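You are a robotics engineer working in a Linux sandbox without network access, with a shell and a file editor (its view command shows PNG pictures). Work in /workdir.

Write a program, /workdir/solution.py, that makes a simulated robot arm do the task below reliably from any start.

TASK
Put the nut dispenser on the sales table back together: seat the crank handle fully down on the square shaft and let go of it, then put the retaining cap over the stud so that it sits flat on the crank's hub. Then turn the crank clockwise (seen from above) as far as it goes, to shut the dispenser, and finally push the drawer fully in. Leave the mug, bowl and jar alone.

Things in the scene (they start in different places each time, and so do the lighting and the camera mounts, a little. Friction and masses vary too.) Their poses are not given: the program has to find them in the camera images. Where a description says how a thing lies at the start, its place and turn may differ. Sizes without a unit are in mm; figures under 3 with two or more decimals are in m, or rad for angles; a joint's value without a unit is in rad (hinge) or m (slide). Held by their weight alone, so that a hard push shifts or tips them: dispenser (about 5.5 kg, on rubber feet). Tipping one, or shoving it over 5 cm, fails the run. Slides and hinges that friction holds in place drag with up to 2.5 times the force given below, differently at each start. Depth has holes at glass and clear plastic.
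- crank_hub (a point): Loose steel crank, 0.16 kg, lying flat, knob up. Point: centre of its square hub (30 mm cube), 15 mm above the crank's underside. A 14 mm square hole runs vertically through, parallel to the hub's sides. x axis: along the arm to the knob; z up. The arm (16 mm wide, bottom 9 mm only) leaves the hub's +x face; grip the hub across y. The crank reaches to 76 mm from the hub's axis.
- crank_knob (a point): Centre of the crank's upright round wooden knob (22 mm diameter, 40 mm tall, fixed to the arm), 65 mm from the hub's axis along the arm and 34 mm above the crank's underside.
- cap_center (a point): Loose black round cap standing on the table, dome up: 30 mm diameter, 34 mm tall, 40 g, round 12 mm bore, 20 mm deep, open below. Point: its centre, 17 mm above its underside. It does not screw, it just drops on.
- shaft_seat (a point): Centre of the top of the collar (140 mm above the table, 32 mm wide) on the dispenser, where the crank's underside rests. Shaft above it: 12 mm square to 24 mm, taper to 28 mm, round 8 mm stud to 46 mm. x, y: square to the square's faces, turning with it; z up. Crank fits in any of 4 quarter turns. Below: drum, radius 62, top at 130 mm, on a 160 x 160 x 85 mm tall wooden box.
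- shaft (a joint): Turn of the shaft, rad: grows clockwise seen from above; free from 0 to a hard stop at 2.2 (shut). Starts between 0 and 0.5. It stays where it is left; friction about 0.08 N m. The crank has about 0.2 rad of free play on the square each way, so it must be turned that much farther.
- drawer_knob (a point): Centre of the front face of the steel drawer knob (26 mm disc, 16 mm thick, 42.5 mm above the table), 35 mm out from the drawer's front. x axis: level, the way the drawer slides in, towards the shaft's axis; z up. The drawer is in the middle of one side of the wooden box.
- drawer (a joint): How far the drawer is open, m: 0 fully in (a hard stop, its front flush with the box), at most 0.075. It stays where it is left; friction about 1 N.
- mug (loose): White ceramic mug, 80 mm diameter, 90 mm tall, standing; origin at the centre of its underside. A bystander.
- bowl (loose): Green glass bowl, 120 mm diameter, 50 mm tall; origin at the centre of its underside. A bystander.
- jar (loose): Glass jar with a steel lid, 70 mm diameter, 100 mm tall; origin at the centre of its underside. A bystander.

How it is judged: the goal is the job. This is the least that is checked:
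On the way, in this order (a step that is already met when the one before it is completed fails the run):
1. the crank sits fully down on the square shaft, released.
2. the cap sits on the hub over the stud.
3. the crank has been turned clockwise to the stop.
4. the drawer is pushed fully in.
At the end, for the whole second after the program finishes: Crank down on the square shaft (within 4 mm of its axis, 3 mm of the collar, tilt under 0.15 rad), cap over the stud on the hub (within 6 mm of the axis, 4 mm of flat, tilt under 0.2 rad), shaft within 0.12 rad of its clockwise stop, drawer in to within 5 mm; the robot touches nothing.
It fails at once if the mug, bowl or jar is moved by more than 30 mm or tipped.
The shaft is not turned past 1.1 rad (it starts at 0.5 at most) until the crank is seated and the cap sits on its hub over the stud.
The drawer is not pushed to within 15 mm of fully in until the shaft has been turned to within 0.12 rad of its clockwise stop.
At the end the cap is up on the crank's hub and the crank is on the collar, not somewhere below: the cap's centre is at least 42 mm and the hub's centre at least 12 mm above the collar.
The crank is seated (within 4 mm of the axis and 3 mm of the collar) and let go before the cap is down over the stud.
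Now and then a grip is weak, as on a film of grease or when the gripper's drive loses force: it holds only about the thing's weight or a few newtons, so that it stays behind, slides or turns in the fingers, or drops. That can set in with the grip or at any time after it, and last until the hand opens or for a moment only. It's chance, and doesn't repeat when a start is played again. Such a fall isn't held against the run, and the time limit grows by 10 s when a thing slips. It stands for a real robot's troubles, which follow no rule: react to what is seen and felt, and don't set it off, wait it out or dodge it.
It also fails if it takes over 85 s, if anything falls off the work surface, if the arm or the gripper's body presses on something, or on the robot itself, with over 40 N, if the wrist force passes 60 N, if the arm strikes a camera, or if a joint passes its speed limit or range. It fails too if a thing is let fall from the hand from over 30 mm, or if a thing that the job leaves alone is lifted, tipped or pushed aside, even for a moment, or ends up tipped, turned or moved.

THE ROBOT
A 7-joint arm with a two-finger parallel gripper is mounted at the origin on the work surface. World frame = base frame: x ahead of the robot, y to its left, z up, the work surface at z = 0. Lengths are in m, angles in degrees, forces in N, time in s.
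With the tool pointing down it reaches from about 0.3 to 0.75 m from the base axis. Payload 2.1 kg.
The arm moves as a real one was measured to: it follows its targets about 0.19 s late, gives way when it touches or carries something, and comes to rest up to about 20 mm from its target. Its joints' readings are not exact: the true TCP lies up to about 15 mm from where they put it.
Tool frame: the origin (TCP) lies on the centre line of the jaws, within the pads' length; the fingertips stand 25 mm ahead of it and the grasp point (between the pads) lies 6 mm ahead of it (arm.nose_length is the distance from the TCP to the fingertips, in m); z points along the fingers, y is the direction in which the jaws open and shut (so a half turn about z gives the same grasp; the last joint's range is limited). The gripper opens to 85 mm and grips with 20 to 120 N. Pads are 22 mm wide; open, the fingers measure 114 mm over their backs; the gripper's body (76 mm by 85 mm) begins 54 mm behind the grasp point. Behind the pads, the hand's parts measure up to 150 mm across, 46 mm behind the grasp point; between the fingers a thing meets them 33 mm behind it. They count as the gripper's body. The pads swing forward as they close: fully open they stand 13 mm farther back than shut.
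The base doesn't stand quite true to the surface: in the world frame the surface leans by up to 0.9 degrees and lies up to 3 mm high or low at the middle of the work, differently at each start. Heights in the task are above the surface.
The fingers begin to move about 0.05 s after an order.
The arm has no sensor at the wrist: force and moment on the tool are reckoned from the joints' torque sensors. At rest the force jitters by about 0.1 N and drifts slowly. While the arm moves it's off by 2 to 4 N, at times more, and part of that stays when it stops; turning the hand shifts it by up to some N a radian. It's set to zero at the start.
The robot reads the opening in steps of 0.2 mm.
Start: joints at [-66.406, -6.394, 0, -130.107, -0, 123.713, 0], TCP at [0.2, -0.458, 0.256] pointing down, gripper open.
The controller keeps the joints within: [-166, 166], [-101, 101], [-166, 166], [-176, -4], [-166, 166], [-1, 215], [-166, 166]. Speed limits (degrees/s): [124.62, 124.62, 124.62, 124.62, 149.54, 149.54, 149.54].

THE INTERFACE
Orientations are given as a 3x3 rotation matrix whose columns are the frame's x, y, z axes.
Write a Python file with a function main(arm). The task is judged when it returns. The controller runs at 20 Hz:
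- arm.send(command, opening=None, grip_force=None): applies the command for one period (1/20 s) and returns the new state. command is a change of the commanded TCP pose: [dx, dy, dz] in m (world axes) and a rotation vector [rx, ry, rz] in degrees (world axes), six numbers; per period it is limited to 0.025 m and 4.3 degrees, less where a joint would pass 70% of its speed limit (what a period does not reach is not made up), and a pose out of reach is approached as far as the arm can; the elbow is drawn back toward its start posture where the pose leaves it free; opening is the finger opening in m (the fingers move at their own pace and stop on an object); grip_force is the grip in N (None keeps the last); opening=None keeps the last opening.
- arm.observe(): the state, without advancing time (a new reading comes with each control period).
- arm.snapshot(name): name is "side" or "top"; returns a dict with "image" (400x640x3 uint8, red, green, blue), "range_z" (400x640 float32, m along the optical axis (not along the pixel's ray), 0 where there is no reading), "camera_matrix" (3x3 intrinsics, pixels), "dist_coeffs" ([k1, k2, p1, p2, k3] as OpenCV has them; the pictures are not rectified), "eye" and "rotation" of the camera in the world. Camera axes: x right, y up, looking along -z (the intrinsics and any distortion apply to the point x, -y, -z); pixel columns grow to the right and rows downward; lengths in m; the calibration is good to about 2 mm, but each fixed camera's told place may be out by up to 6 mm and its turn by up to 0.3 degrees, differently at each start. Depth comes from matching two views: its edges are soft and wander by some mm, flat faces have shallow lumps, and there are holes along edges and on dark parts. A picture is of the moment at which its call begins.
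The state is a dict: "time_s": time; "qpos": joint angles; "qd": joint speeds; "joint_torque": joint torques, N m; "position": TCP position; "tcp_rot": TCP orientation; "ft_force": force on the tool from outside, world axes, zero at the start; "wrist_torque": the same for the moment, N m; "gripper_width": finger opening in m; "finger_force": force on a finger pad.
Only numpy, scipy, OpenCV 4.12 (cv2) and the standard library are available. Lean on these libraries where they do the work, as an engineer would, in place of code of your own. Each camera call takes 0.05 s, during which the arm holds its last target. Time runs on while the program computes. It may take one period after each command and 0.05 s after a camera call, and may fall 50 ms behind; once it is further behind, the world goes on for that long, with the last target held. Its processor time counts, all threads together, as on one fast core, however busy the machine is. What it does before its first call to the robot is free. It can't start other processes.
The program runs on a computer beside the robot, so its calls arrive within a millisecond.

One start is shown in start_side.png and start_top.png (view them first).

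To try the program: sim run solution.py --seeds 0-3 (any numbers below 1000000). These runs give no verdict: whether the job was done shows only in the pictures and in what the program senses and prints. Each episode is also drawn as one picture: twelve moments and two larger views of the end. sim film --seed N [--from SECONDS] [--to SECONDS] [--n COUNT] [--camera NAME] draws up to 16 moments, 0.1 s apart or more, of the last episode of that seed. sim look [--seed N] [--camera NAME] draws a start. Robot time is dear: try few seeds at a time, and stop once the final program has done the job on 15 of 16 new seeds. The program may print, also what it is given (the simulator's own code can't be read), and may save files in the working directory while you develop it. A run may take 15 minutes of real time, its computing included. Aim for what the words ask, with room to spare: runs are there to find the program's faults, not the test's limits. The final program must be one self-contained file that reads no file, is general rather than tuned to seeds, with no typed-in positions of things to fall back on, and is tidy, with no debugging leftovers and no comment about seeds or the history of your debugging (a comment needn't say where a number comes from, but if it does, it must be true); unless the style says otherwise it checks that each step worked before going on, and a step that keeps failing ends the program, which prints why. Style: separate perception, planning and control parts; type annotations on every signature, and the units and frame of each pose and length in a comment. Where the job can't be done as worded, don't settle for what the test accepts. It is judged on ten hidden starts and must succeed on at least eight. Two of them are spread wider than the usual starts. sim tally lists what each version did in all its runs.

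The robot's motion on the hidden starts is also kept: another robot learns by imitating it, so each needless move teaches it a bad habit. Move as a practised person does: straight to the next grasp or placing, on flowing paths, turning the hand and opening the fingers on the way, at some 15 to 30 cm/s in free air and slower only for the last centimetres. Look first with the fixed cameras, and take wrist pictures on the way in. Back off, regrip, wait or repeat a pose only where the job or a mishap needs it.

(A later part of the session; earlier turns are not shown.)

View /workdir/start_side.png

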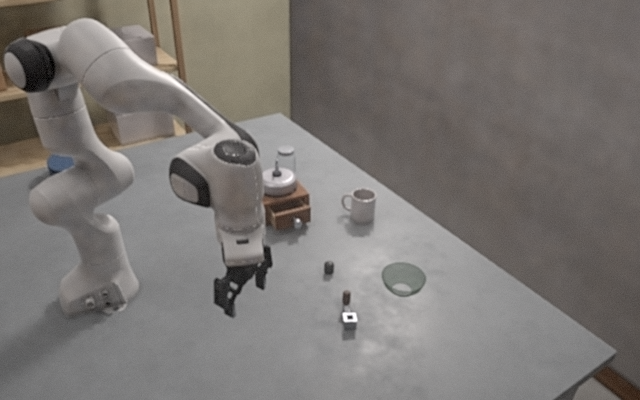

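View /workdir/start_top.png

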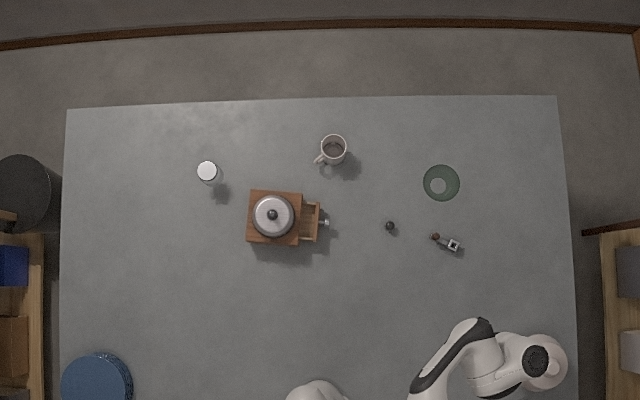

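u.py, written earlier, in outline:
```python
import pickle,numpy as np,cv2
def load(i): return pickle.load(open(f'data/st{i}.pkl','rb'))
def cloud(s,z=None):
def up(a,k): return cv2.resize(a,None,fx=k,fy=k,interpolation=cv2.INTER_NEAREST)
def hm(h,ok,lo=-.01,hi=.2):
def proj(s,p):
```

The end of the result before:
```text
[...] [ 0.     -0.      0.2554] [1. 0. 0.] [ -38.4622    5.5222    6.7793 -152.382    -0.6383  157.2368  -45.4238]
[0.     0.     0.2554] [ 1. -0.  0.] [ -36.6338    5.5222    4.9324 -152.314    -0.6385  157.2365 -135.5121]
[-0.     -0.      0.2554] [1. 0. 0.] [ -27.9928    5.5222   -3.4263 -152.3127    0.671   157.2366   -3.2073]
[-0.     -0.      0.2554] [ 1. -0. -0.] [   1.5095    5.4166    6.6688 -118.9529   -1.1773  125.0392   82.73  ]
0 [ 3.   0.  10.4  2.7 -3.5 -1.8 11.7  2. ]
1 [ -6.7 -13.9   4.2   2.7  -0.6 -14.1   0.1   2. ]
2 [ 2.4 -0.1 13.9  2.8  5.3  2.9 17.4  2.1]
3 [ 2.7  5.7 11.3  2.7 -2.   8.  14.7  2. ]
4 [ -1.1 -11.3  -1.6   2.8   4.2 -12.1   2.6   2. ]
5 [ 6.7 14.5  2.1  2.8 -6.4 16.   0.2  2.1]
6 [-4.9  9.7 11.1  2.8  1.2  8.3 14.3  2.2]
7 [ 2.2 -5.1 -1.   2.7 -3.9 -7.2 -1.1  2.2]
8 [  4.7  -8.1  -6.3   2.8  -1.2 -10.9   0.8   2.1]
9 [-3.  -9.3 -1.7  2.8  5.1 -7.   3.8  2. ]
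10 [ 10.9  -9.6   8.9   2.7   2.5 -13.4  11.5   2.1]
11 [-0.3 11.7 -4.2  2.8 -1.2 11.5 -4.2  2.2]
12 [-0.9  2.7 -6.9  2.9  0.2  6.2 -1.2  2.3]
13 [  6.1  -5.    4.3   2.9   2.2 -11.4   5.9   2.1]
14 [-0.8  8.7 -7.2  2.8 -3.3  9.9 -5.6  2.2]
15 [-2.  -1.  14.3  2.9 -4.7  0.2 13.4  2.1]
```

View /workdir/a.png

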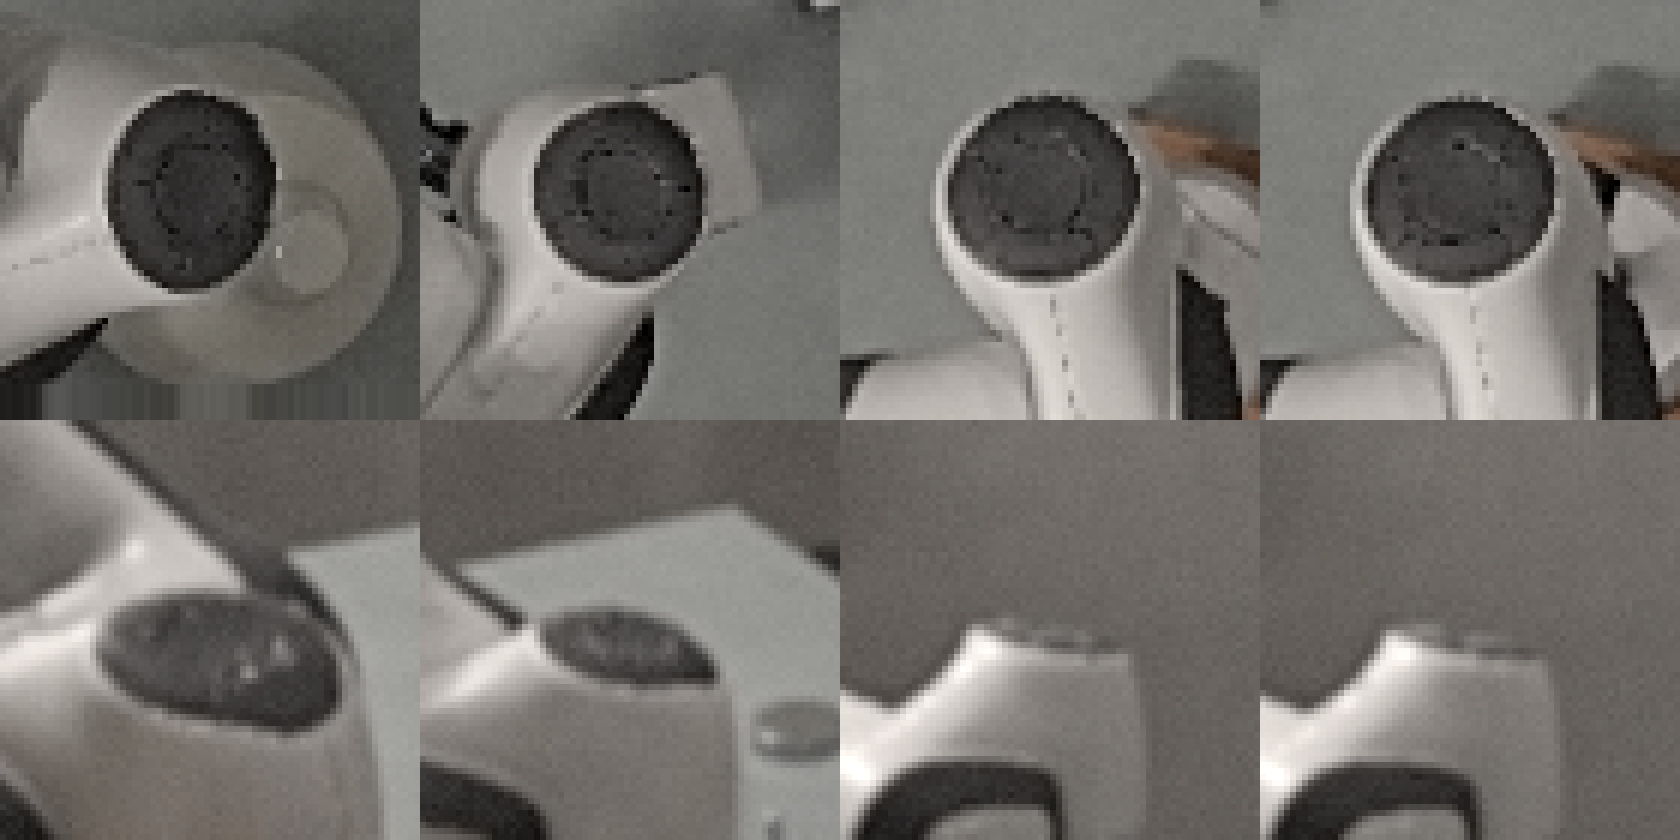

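```bash
cd /workdir; cat >> src/a_geom.py <<'E'
TOOL_LENGTH = 0.2554  # origin of link 7 to the TCP


def wrist_disc_shape(x: float = 0.0, y: float = 0.0725, z: float = 0.0, radius: float = 0.036,
                     lean: float = 0.27) -> Array:
    """The dark, slanting cover on top of the wrist, in the frame of link 6, m."""
    a = np.linspace(0, 2 * np.pi, 32, endpoint=False)
    return np.c_[0.088 + x + radius * np.cos(a), y - lean * radius * np.cos(a), z + radius * np.sin(a)]


WRIST_DISC = wrist_disc_shape()


def gripper_shapes(width: float) -> list[Array]:
    """Convex pieces of the gripper at a finger opening (m), in the tool frame, m."""
    swing = np.arccos((width / 2 - 0.0057) / 0.0575) - np.arctan2(0.044, 0.037)
    turn = np.array([[np.cos(swing), np.sin(swing)], [-np.sin(swing), np.cos(swing)]])
    inner_root, outer_root = vec(0.0132, -0.0767), vec(0.0306, -0.0827)  # (y, z) of the linkage's pivots
    inner_end = inner_root + vec(0.037, 0.044) @ turn
    elbow = outer_root + vec(0.0315, -0.0041) @ turn
    outer_end = inner_end + (0.018, -0.0065)
    tip = inner_end[1] + 0.0445

    def bar(a: Array, b: Array, radius: float, half_x: float) -> Array:
        ring = lathe([(radius, 0.0)])[::3, :2]
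        return np.array([(x, *yz) for x in (-half_x, half_x) for yz in np.vstack([a + ring, b + ring])])

    finger = [cuboid((-PAD_HALF_WIDTH, PAD_HALF_WIDTH), (width / 2, width / 2 + 0.007), (tip - 0.0375, tip)),
              bar(inner_root, inner_end, 0.005, 0.0175), bar(outer_root, elbow, 0.005, 0.010),
              bar(elbow, outer_end, 0.006, 0.0125), bar(outer_end, inner_end, 0.006, 0.0125),
              bar(inner_end, vec(width / 2 + 0.006, tip - 0.030), 0.005, 0.0075)]
    body = [lathe([(0.0375, -0.148), (0.0375, -0.125)]),
            np.vstack([cuboid((-0.030, 0.030), (-0.030, 0.030), (-0.125, -0.125)),
                       cuboid((-0.020, 0.020), (-0.0375, 0.0375), (-0.110, -0.078)),
                       cuboid((-0.0175, 0.0175), (-0.018, 0.018), (-0.066, -0.066))])]
    return body + finger + [piece * (1, -1, 1) for piece in finger]
E
cat > src/b_perc.py <<'E'


# ==================================================================================================
# Perception: cameras and outline matching
# ==================================================================================================

@dataclass(frozen=True)
class Camera:
    """A camera whose pose has z along the view and y down the picture."""
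    pose: Pose
    matrix: Array
    distortion: Array

    def project(self, points: Array) -> Array:
        """Pixels of world points (m)."""
        local = self.pose.local(points)
        n = local[..., :2] / local[..., 2:]
        k1, k2, p1, p2, k3 = self.distortion
        x, y = n[..., 0], n[..., 1]
        r2 = x * x + y * y
        n = n * (1 + r2 * (k1 + r2 * (k2 + r2 * k3)))[..., None] + np.stack(
            [2 * p1 * x * y + p2 * (r2 + 2 * x * x), p1 * (r2 + 2 * y * y) + 2 * p2 * x * y], -1)
        return n * np.diag(self.matrix)[:2] + self.matrix[:2, 2]

    def rays(self, pixels: Array) -> Array:
        """Rays through pixels in the camera's frame, scaled to unit depth."""
        n = cv2.undistortPoints(np.asarray(pixels, float).reshape(-1, 1, 2), self.matrix, self.distortion)
        return np.c_[n[:, 0], np.ones(len(n))]

    def on_plane(self, pixels: Array, plane: Pose, height: float) -> Array:
        """World points (m) where pixels' rays are a given height above a plane."""
        rays = self.rays(pixels) @ self.pose.R.T
        return self.pose.p + rays * ((height - plane.local(self.pose.p)[2]) / (rays @ plane.R[:, 2]))[:, None]


@dataclass(frozen=True)
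class View:
    """One picture, with the robot's readings at that moment."""
    name: str
    told: Camera
    colour: Array  # float32 red, green, blue
    depth: Array  # m along the optical axis, 0 in holes
    q: Array  # joint readings, rad
    width: float  # finger opening, m

    @staticmethod
    def of(name: str, shot: dict[str, Any], state: dict[str, Any]) -> View:
        pose = Pose(np.asarray(shot["eye"], float), np.asarray(shot["rotation"]) * (1, -1, -1))
        camera = Camera(pose, np.asarray(shot["camera_matrix"], float), np.asarray(shot["dist_coeffs"], float))
        return View(name, camera, shot["image"].astype(np.float32), shot["range_z"],
                    np.radians(state["qpos"]), min(float(state["gripper_width"]), 0.085))

    def brightness(self) -> Array:
        """Mean of green and blue, in which brown wood is dark as well as black."""
        return (self.colour[..., 1] + self.colour[..., 2]) / 2

    def redness(self) -> Array:
        """How much redder than the picture's usual grey each pixel is; wood is about 0.2."""
        red, green = self.colour[..., 0], self.colour[..., 1]
        ratio = (red - green) / (red + green + 10)
        return ratio - np.median(ratio[::8, ::8])


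def silhouette(outlines: Sequence[Array], corner: Array, size: Array) -> Array:
    """Coverage (0 to 1) of the pixels of a window by the convex hulls of pixel sets."""
    fine = 6
    canvas = np.zeros((size[1] * fine, size[0] * fine), np.uint8)
    for points in outlines:
        scaled = np.round(((points - corner + 0.5) * fine - 0.5) * 16).astype(np.int32)
        cv2.fillConvexPoly(canvas, cv2.convexHull(scaled), 255, cv2.LINE_8, 4)
    return cv2.resize(canvas, (int(size[0]), int(size[1])), interpolation=cv2.INTER_AREA).astype(np.float32) / 255


def gradient(image: Array) -> Array:
    return np.dstack([cv2.Scharr(image, cv2.CV_32F, 1, 0), cv2.Scharr(image, cv2.CV_32F, 0, 1)]) / 32


def match_outline(image: Array, outlines: Sequence[Array], search: int, hidden: Sequence[Array] = (),
                  noise: float = 2.5) -> tuple[Array, float]:
    """Find a dark silhouette within `search` pixels of where `outlines` put it.

    Edges under the `hidden` outlines don't count, and edges weaker than `noise` (image units per
    pixel) count little. Returns the shift in pixels and a score that is near 1 for a perfect match.
    """
    points = np.vstack(outlines)
    shift, score = np.zeros(2), 0.0
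    for reach in (search, 1, 1):
        corner = np.floor(points.min(0) + shift).astype(int) - 3
        size = np.ceil(np.ptp(points, axis=0)).astype(int) + 8
        model = gradient(cv2.GaussianBlur(-silhouette(outlines, corner - shift, size), (0, 0), 0.6))
        if len(hidden):
            cover = cv2.dilate(silhouette(hidden, corner - shift, size), np.ones((3, 3)))
            model *= (1 - cover)[..., None]
        span = size + 2 * (reach + 1)
        window = cv2.getRectSubPix(image, tuple(span.tolist()), tuple((corner + (size - 1) / 2).tolist()))
        edges = gradient(window)
        edges /= np.sqrt(cv2.GaussianBlur((edges ** 2).sum(2), (0, 0), 2.0) + noise ** 2)[..., None]
        scores = cv2.matchTemplate(edges, model, cv2.TM_CCORR) / max(np.linalg.norm(model, axis=2).sum(), 1.0)
        row, col = np.add(np.unravel_index(scores[1:-1, 1:-1].argmax(), (2 * reach + 1,) * 2), 1)
        score = float(scores[row, col])
        for axis, (at, (a, b, c)) in enumerate(((col, scores[row, col - 1:col + 2]),
                                                (row, scores[row - 1:row + 2, col]))):
            shift[axis] += at - reach - 1 + np.clip((c - a) / (2 * max(2 * b - a - c, 1e-6)), -1, 1)
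    return shift, score


# ==================================================================================================
# Perception: one estimate of the robot's errors, the cameras' errors and the parts' places
# ==================================================================================================

class Estimate:
    """Extended Kalman filter. Each method that takes `x` works on any candidate state vector."""

    JOINTS = slice(0, 7)  # true joint angles less their readings, rad
    CAMERAS = {"top": slice(7, 14), "side": slice(14, 21)}  # world shift (m), turn (rad), depth scale error
    TABLE = slice(21, 24)  # world z (m) under the base, slopes along x and y
    SHAFT = slice(24, 26)  # x, y in the table frame, m
    CAP = slice(26, 28)  # x, y in the table frame, m
    CRANK = slice(28, 31)  # hub x, y (m) and yaw in the table frame
    HELD = slice(31, 35)  # held part's origin in the tool frame (m) and its pitch about the jaws' axis

    def __init__(self) -> None:
        camera = [0.0035] * 3 + [0.0025] * 3 + [0.0015]
        self.x = np.zeros(35)
        self.P = np.diag(np.square([0.007] * 7 + 2 * camera + [0.01, 0.012, 0.012] + [0.0] * 11))

    def camera(self, view: View, x: Array | None = None) -> Camera:
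        error = (self.x if x is None else x)[self.CAMERAS[view.name]]
        told = view.told
        return Camera(Pose(told.pose.p + error[:3], rotation(error[3:6]) @ told.pose.R), told.matrix, told.distortion)

    def table(self, x: Array | None = None) -> Pose:
        """World pose of the table frame: the base frame laid true on the surface."""
        z, slope_x, slope_y = (self.x if x is None else x)[self.TABLE]
        return Pose(vec(0, 0, z), rotation(vec(slope_y, -slope_x, 0)))

    def links(self, q: Array, x: Array | None = None) -> list[Pose]:
        return link_frames(q + (self.x if x is None else x)[self.JOINTS])

    def tool(self, q: Array, x: Array | None = None) -> Pose:
        """True world pose of the TCP at joint readings q (rad)."""
        last = self.links(q, x)[6]
        return Pose(last.apply(vec(0, 0, TOOL_LENGTH)), last.R)

    def standing(self, part: slice, x: Array | None = None) -> Pose:
        """World pose of SHAFT (its foot on the table), CAP or CRANK as it stands on the table."""
        values, table = (self.x if x is None else x)[part], self.table(x)
        return Pose(table.apply(vec(*values[:2], 0)), table.R @ rotation(vec(0, 0, values[2:].sum())))

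    def seat(self, x: Array | None = None) -> Array:
        """World point in the middle of the collar's top, m."""
        return self.standing(self.SHAFT, x).apply(vec(0, 0, COLLAR_HEIGHT))

    def held(self, q: Array, flip: float, x: Array | None = None) -> Pose:
        """World pose of the held part, whose x axis lies along `flip` (1 or -1) times the tool's."""
        values, tool = (self.x if x is None else x)[self.HELD], self.tool(q, x)
        return Pose(tool.apply(values[:3]), tool.R @ rotation(vec(0, values[3], 0)) * (flip, -flip, -1))

    def _linearise(self, function: Callable[[Array], Array]) -> tuple[Array, Array]:
        value, step = function(self.x), 1e-6
        return value, np.array([function(self.x + dx) - value for dx in np.eye(self.x.size) * step]).T / step

    def assign(self, part: slice, function: Callable[[Array], Array], sigma: Array | float) -> None:
        """Make a part of the state a function of the rest, plus noise."""
        change = np.eye(self.x.size)
        self.x[part], change[part] = self._linearise(function)
        self.P = change @ self.P @ change.T
        self.loosen(part, sigma)

    def loosen(self, part: slice, sigma: Array | float) -> None:
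        index = np.arange(self.x.size)[part]
        self.P[index, index] += np.square(sigma)

    def update(self, residual: Callable[[Array], Array], sigma: Array | float, gate: float = 4.5) -> bool:
        """Take in that `residual` is zero to within sigma, unless that is over `gate` deviations out."""
        value, H = self._linearise(residual)
        S = H @ self.P @ H.T + np.diag(np.broadcast_to(np.square(sigma), value.shape))
        if value @ np.linalg.solve(S, value) > gate ** 2 + value.size:
            return False
        gain = np.linalg.solve(S, H @ self.P).T
        self.x = self.x - gain @ value
        self.P = self.P - gain @ S @ gain.T
        return True

    def sight(self, view: View, anchor: Callable[[Array], Array], shapes: Sequence[Array], search: int,
              sigma: Array | float, hidden: Sequence[Array] = (), least: float = 0.6) -> bool:
        """Match dark `shapes` (world points, m) in a view and update on it; they move with the world
        point anchor(x). `search` and `sigma` are in pixels; `least` is the least score accepted."""
        camera = self.camera(view)
        shift, score = match_outline(view.brightness(), [camera.project(s) for s in shapes], search,
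                                     [camera.project(s) for s in hidden])
        seen = camera.project(anchor(self.x)) + shift
        ok = score >= least and self.update(lambda x: self.camera(view, x).project(anchor(x)) - seen, sigma)
        DBG(self, view, anchor, shapes, hidden, camera, shift, score, ok, seen)  #DBG
        return ok

    def see_table(self, view: View) -> None:
        """Update on the plane that the depth picture shows within the arm's reach."""
        camera = self.camera(view)
        rows, cols = np.mgrid[0:view.depth.shape[0]:4, 0:view.depth.shape[1]:4].reshape(2, -1)
        points = camera.pose.apply(camera.rays(np.c_[cols, rows]) * view.depth[rows, cols][:, None])
        points = points[(np.abs(points - (0.5, 0, 0)) < (0.3, 0.55, 0.03)).all(1)]
        design, inliers = np.c_[np.ones(len(points)), points[:, :2]], np.ones(len(points), bool)
        for _ in range(5):
            plane = np.linalg.lstsq(design[inliers], points[inliers, 2], rcond=None)[0]
            off = points[:, 2] - design @ plane
            inliers = np.abs(off) < 2.5 * off[inliers].std()
        marks = camera.pose.local([(x, y, plane @ (1, x, y)) for x in (0.35, 0.65) for y in (-0.3, 0.3)])
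        scale = self.CAMERAS[view.name].stop - 1
        self.update(lambda x: self.table(x).local(self.camera(view, x).pose.apply(marks * (1 + x[scale])))[:, 2],
                    0.0008, gate=np.inf)

    def see_hand(self, view: View, hidden: Sequence[Array] = ()) -> bool:
        """Update on the wrist's disc (top view) or on the gripper's silhouette (side view)."""
        if view.name == "top":
            middle = WRIST_DISC.mean(0)
            return self.sight(view, lambda x: self.links(view.q, x)[5].apply(middle),
                              [self.links(view.q)[5].apply(WRIST_DISC)], 12, 0.3)
        tool = self.tool(view.q)
        wrist = tool.apply(lathe([(0.075, -0.200), (0.075, -0.150)]))
        return self.sight(view, lambda x: self.tool(view.q, x).apply(vec(0, 0, -0.03)),
                          [tool.apply(s) for s in gripper_shapes(view.width)], 12, vec(0.25, 0.35), [wrist, *hidden])

    def see_standing(self, view: View, part: slice, shape: Array, search: int, sigma: float) -> bool:
        """Update on a dark `shape` (part frame, m) of a part that stands on the table."""
        middle = shape.mean(0)
        return self.sight(view, lambda x: self.standing(part, x).apply(middle),
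                          [self.standing(part).apply(shape)], search, sigma)


# ==================================================================================================
# Perception: finding the things on the table
# ==================================================================================================

@dataclass(frozen=True)
class Dispenser:
    facing: float  # yaw of the direction in which the drawer comes out
    opening: float  # of the drawer, m


class Survey:
    """The top view read as a map of the table. Points are in the table frame, m."""

    def __init__(self, view: View, estimate: Estimate) -> None:
        self.view, self.camera, self.table = view, estimate.camera(view), estimate.table()
        self.bright, self.red = view.brightness(), view.redness()
        shape = view.depth.shape
        rows, cols = np.mgrid[0:shape[0]:8, 0:shape[1]:8] + 3.5
        coarse = self.camera.rays(np.c_[cols.ravel(), rows.ravel()]) @ self.camera.pose.R.T @ self.table.R
        rays = cv2.resize(coarse.reshape(*rows.shape, 3).astype(np.float32), shape[::-1])
        eye = self.table.local(self.camera.pose.p).astype(np.float32)
        valid = (view.depth > 0).astype(np.float32)
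        depth = cv2.GaussianBlur(view.depth, (0, 0), 1.2) / np.maximum(cv2.GaussianBlur(valid, (0, 0), 1.2), 1e-3)
        self.glass = cv2.morphologyEx(1 - valid, cv2.MORPH_OPEN, np.ones((4, 4))) > 0
        depth = np.where(self.glass, (BOWL_HEIGHT - eye[2]) / rays[..., 2], depth)
        self.points = eye + rays * depth[..., None]
        self.height = self.points[..., 2]
        reach = np.hypot(self.points[..., 0], self.points[..., 1])
        self.in_reach = (reach > 0.22) & (reach < 0.9) & (self.points[..., 0] > 0.1) & (self.height > -0.02)

    def pixels(self, points: Array) -> Array:
        return self.camera.project(self.table.apply(points))

    def sample(self, image: Array, points: Array) -> Array:
        """Values of an image where points appear."""
        pixels = self.pixels(points)
        return ndimage.map_coordinates(image, [pixels[..., 1], pixels[..., 0]], order=1, mode="nearest")

    def locate(self, pixel: Array, height: float) -> Array:
        return self.table.local(self.camera.on_plane(pixel, self.table, height)[0])

    def find_shaft(self) -> Array:
        """x, y of the middle of the drum: the largest flat patch at its height with wood around it."""
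        level = ((np.abs(self.height - DRUM_HEIGHT) < 0.018) & self.in_reach).astype(np.uint8)
        labels, count = ndimage.label(cv2.morphologyEx(level, cv2.MORPH_OPEN, np.ones((5, 5))))
        around = lathe([(0.073, BOX_HEIGHT)])
        best, best_score = None, 0.0
        for label in range(1, count + 1):
            patch = self.points[labels == label]
            middle = vec(*patch.mean(0)[:2], 0)
            score = len(patch) * np.mean(self.sample(self.red, middle + around) > 0.06)
            if score > best_score:
                best, best_score = middle[:2], score
        if best_score < 200:
            raise Failure("the dispenser is not to be seen")
        return best

    def find_dispenser(self, shaft: Array) -> Dispenser:
        """Fit the wooden box and its drawer about the shaft's x, y."""
        foot = vec(*shaft, 0)
        side = np.linspace(-0.07, 0.07, 15)
        yaws = np.radians(np.arange(0, 360, 1.0))
        turns = Rotation.from_euler("z", yaws[:, None]).as_matrix()

        def strip(image: Array, out: float, across: Array, height: float) -> Array:
            line = np.c_[np.full(across.size, out), across, np.full(across.size, height)]
            return self.sample(image, foot + line @ turns.transpose(0, 2, 1)).mean(1)

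        wood = np.clip(self.red, 0, 0.12)
        edge = strip(wood, BOX_HALF - 0.004, side, BOX_HEIGHT) - strip(wood, BOX_HALF + 0.004, side, BOX_HEIGHT)
        square = ndimage.gaussian_filter1d(edge.reshape(4, 90).sum(0), 1.5, mode="wrap").argmax()
        drawer = strip(wood, BOX_HALF + 0.016, side * 0.6, DRAWER_TOP)[square::90].argmax()
        facing = wrap(yaws[square + 90 * drawer])
        return Dispenser(facing, self.drawer_opening(shaft, facing))

    def drawer_opening(self, shaft: Array, facing: float) -> float:
        """How far (m) the wood reaches beyond the box on the drawer's side."""
        out = np.arange(-0.012, DRAWER_TRAVEL + 0.02, 0.001)
        across = vec(-0.045, -0.035, -0.025, 0.025, 0.035, 0.045)
        points = (vec(*shaft, DRAWER_TOP) + (BOX_HALF + out)[:, None, None] * heading(facing)
                  + across[:, None] * heading(facing + np.pi / 2))
        wood = np.median(self.sample(self.red, points), axis=1) > 0.07
        return float(out[wood].max()) if wood.any() else 0.0

    def dark_spots(self, shaft: Array, dispenser: Dispenser) -> list[tuple[Array, float]]:
        """Pixels and contrasts of dark, finger-sized things that stand low and clear of the dispenser."""
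        level = np.log(self.bright + 5)
        contrast = cv2.GaussianBlur(level, (0, 0), 7.0) - cv2.GaussianBlur(level, (0, 0), 2.2)
        local = (self.points[..., :2] - shaft) @ rotation(vec(0, 0, dispenser.facing))[:2, :2]
        on_box = ((np.abs(local[..., 1]) < BOX_HALF + 0.008) & (local[..., 0] > -BOX_HALF - 0.008)
                  & (local[..., 0] < BOX_HALF + dispenser.opening + 0.012))
        tallest = cv2.dilate(self.height, np.ones((5, 5)))
        peaks = ((contrast == cv2.dilate(contrast, np.ones((7, 7)))) & (contrast > 0.08) & self.in_reach & ~on_box
                 & (tallest > 0.014) & (tallest < 0.068))
        return [(vec(col, row), float(contrast[row, col])) for row, col in np.argwhere(peaks)]

    def find_crank(self, spots: list[tuple[Array, float]]) -> Array | None:
        """Hub x, y and yaw: a brown spot with a dark hole in a raised ring at the knob's reach from it."""
        ring = lathe([(0.0115, HUB_SIZE)])[::2]
        yaws = np.radians(np.arange(0, 360, 2.0))
        red, level = cv2.GaussianBlur(self.red, (0, 0), 1.5), np.log(self.bright + 5)
        best, best_score = None, 0.3
        for pixel, _ in spots:
            if red[int(pixel[1]), int(pixel[0])] < 0.045:
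                continue
            knob = self.locate(pixel, 0.040) * (1, 1, 0)
            for reach in KNOB_REACH + vec(-0.003, 0, 0.003):
                hubs = knob - reach * np.array([heading(yaw) for yaw in yaws])
                rings = hubs[:, None] + ring
                hole = np.percentile(self.sample(level, rings), 25, axis=1) - self.sample(level, hubs + (0, 0, HUB_SIZE))
                score = hole * (np.abs(self.sample(self.height, rings).mean(1) - 0.026) < 0.014)
                if score.max() > best_score:
                    best, best_score = vec(*hubs[score.argmax(), :2], wrap(yaws[score.argmax()])), score.max()
        return best

    def find_cap(self, spots: list[tuple[Array, float]], crank: Array | None) -> Array | None:
        """x, y of the darkest colourless spot that is no part of the crank (hub x, y and yaw)."""
        patch = lathe([(0.004, 0.025), (0.009, 0.025)])
        for pixel, contrast in sorted(spots, key=lambda spot: -spot[1]):
            place = self.locate(pixel, 0.020) * (1, 1, 0)
            colour = np.array([self.sample(self.view.colour[..., c], place + patch).mean() for c in range(3)])
            on_crank = crank is not None and min(
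                np.linalg.norm(place[:2] - crank[:2] - reach * heading(crank[2])[:2]) for reach in (0, KNOB_REACH)) < 0.02
            if contrast > 0.2 and not on_crank and np.ptp(colour) < 0.18 * colour.max() + 2:
                return place[:2]
        return None

    def obstacles(self) -> Array:
        """Points on whatever stands on the table; glass is taken to be as tall as the bowl."""
        return self.points[self.in_reach & (self.height > 0.015) & (self.height < 0.125)]
E
cat > dev.py <<'E'
import sys,types,glob,numpy as np,cv2
TILES=[];ROWS=[]
def DBG(est,view,anchor,shapes,hidden,camera,shift,score,ok,seen):
    pts=[camera.project(s)+shift for s in shapes]; a=np.vstack(pts); c=np.round((a.min(0)+a.max(0))/2); n=int(max(np.ptp(a,axis=0).max()+10,24))//2*2+1
    im=cv2.getRectSubPix(view.colour,(n,n),tuple(c)); im=np.clip(im*(150/np.percentile(im,85)),0,255).astype(np.uint8); k=210/n
    im=cv2.resize(im,(210,210),interpolation=cv2.INTER_CUBIC); m=np.zeros((210,210),np.uint8)
    for p in pts: cv2.fillConvexPoly(m,cv2.convexHull(np.round((p-c+n/2)*k-.5).astype(np.int32)),255)
    cv2.drawContours(im,cv2.findContours(m,cv2.RETR_LIST,cv2.CHAIN_APPROX_NONE)[0],-1,(0,255,0) if ok else (255,0,0),1)
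    cv2.putText(im,f'{view.name[0]} {score:.2f} {shift[0]:.1f},{shift[1]:.1f}',(2,14),0,.5,(255,255,0)); TILES.append(im); ROWS.append((view.name,shift.copy(),score,ok))
def sheet(fn,w=8,T=None):
    T=list(TILES if T is None else T); T+=[T[0]*0]*(-len(T)%w); cv2.imwrite(fn,np.vstack([np.hstack(T[i:i+w]) for i in range(0,len(T),w)])[...,::-1])
S=types.ModuleType('S'); sys.modules['S']=S; S.DBG=DBG
exec(compile(''.join(open(f).read() for f in sorted(glob.glob('src/*.py'))),'S','exec'),S.__dict__)
E
cat > t2.py <<'E'
from u import *; from dev import *; import time
for i in range(16):
    d=load(i); t0=time.process_time(); e=S.Estimate(); top,side=[S.View.of(n,d[n][0],d['state']) for n in('top','side')]
    e.see_table(top); e.see_table(side); sv=S.Survey(top,e); sh=sv.find_shaft(); e.assign(e.SHAFT,lambda x:sh,.01)
    e.see_standing(top,e.SHAFT,S.COLLAR_SHAPE,4,.2); sh=e.x[e.SHAFT]
    D=sv.find_dispenser(sh); sp=sv.dark_spots(sh,D); cr=sv.find_crank(sp); cap=sv.find_cap(sp,cr)
    print(i,sh,round(np.degrees(D.facing)),round(D.opening,3),len(sp),cr,cap,round(time.process_time()-t0,2))
    e.assign(e.CRANK,lambda x:cr,[.005,.005,.1]); e.assign(e.CAP,lambda x:cap,.005)
    e.see_standing(top,e.CRANK,S.HOLE_SHAPE,2,.25);e.see_standing(top,e.CRANK,S.KNOB_SHAPE,2,.3);e.see_standing(top,e.CAP,S.CAP_SHAPE,2,.25)
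    e.see_standing(side,e.CAP,S.CAP_SHAPE,7,.3);e.see_standing(side,e.CRANK,S.KNOB_SHAPE,3,.4)
    e.see_hand(side); e.see_hand(top)
sheet('a.png',8,TILES[:64]); sheet('b.png',8,TILES[64:])
E
python3 t2.py
```

View /workdir/a.png

```text
0 [0.5849 0.0665] -105 0.066 21 [ 0.4685 -0.3942  0.1396] [ 0.6209 -0.3009] 0.05
1 [0.6285 0.22  ] -77 0.055 18 [ 0.515  -0.3758 -2.1642] [ 0.5394 -0.2189] 0.04
2 [0.6592 0.1261] -96 0.052 22 [ 0.4985 -0.4004 -2.0595] [ 0.5799 -0.2977] 0.03
3 [0.5417 0.2103] -103 0.064 19 [ 0.3761 -0.256  -0.5585] [ 0.648  -0.2388] 0.04
4 [0.5377 0.2419] -103 0.055 20 [ 0.5264 -0.2215 -1.0123] [ 0.6435 -0.2614] 0.04
5 [0.469 0.179] -87 0.053 20 [ 0.4452 -0.4097 -1.85  ] [ 0.5759 -0.1805] 0.03
6 [0.5409 0.0585] -98 0.064 19 [ 0.4313 -0.3899  1.2566] [ 0.5463 -0.2051] 0.03
7 [0.4565 0.1558] -81 0.051 17 [ 0.4403 -0.4249  3.002 ] [ 0.6769 -0.1578] 0.03
8 [0.6677 0.0464] -80 0.065 18 [ 0.5055 -0.2337 -2.1642] [0.1658 0.6954] 0.04
9 [0.5567 0.1276] -94 0.059 20 [ 0.4138 -0.3363 -0.3142] [ 0.565  -0.1085] 0.03
10 [0.5354 0.0776] -101 0.046 27 [ 0.4927 -0.3843  2.8972] [ 0.5697 -0.2541] 0.04
11 [0.6552 0.1008] -100 0.047 19 [ 0.5866 -0.2824 -3.0369] [ 0.5201 -0.1536] 0.04
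12 [0.4942 0.1302] -104 0.064 21 [ 0.455  -0.4331  1.9548] [ 0.5567 -0.3391] 0.04
13 [0.5502 0.0754] -97 0.064 21 [ 0.511  -0.2862 -0.6283] [ 0.6386 -0.3131] 0.04
14 [0.5328 0.1636] -78 0.053 20 [ 0.6117 -0.2741  1.501 ] [ 0.5612 -0.1776] 0.04
15 [0.5154 0.1394] -105 0.044 18 [ 0.496  -0.3005  2.6529] [ 0.5857 -0.2658] 0.03
```

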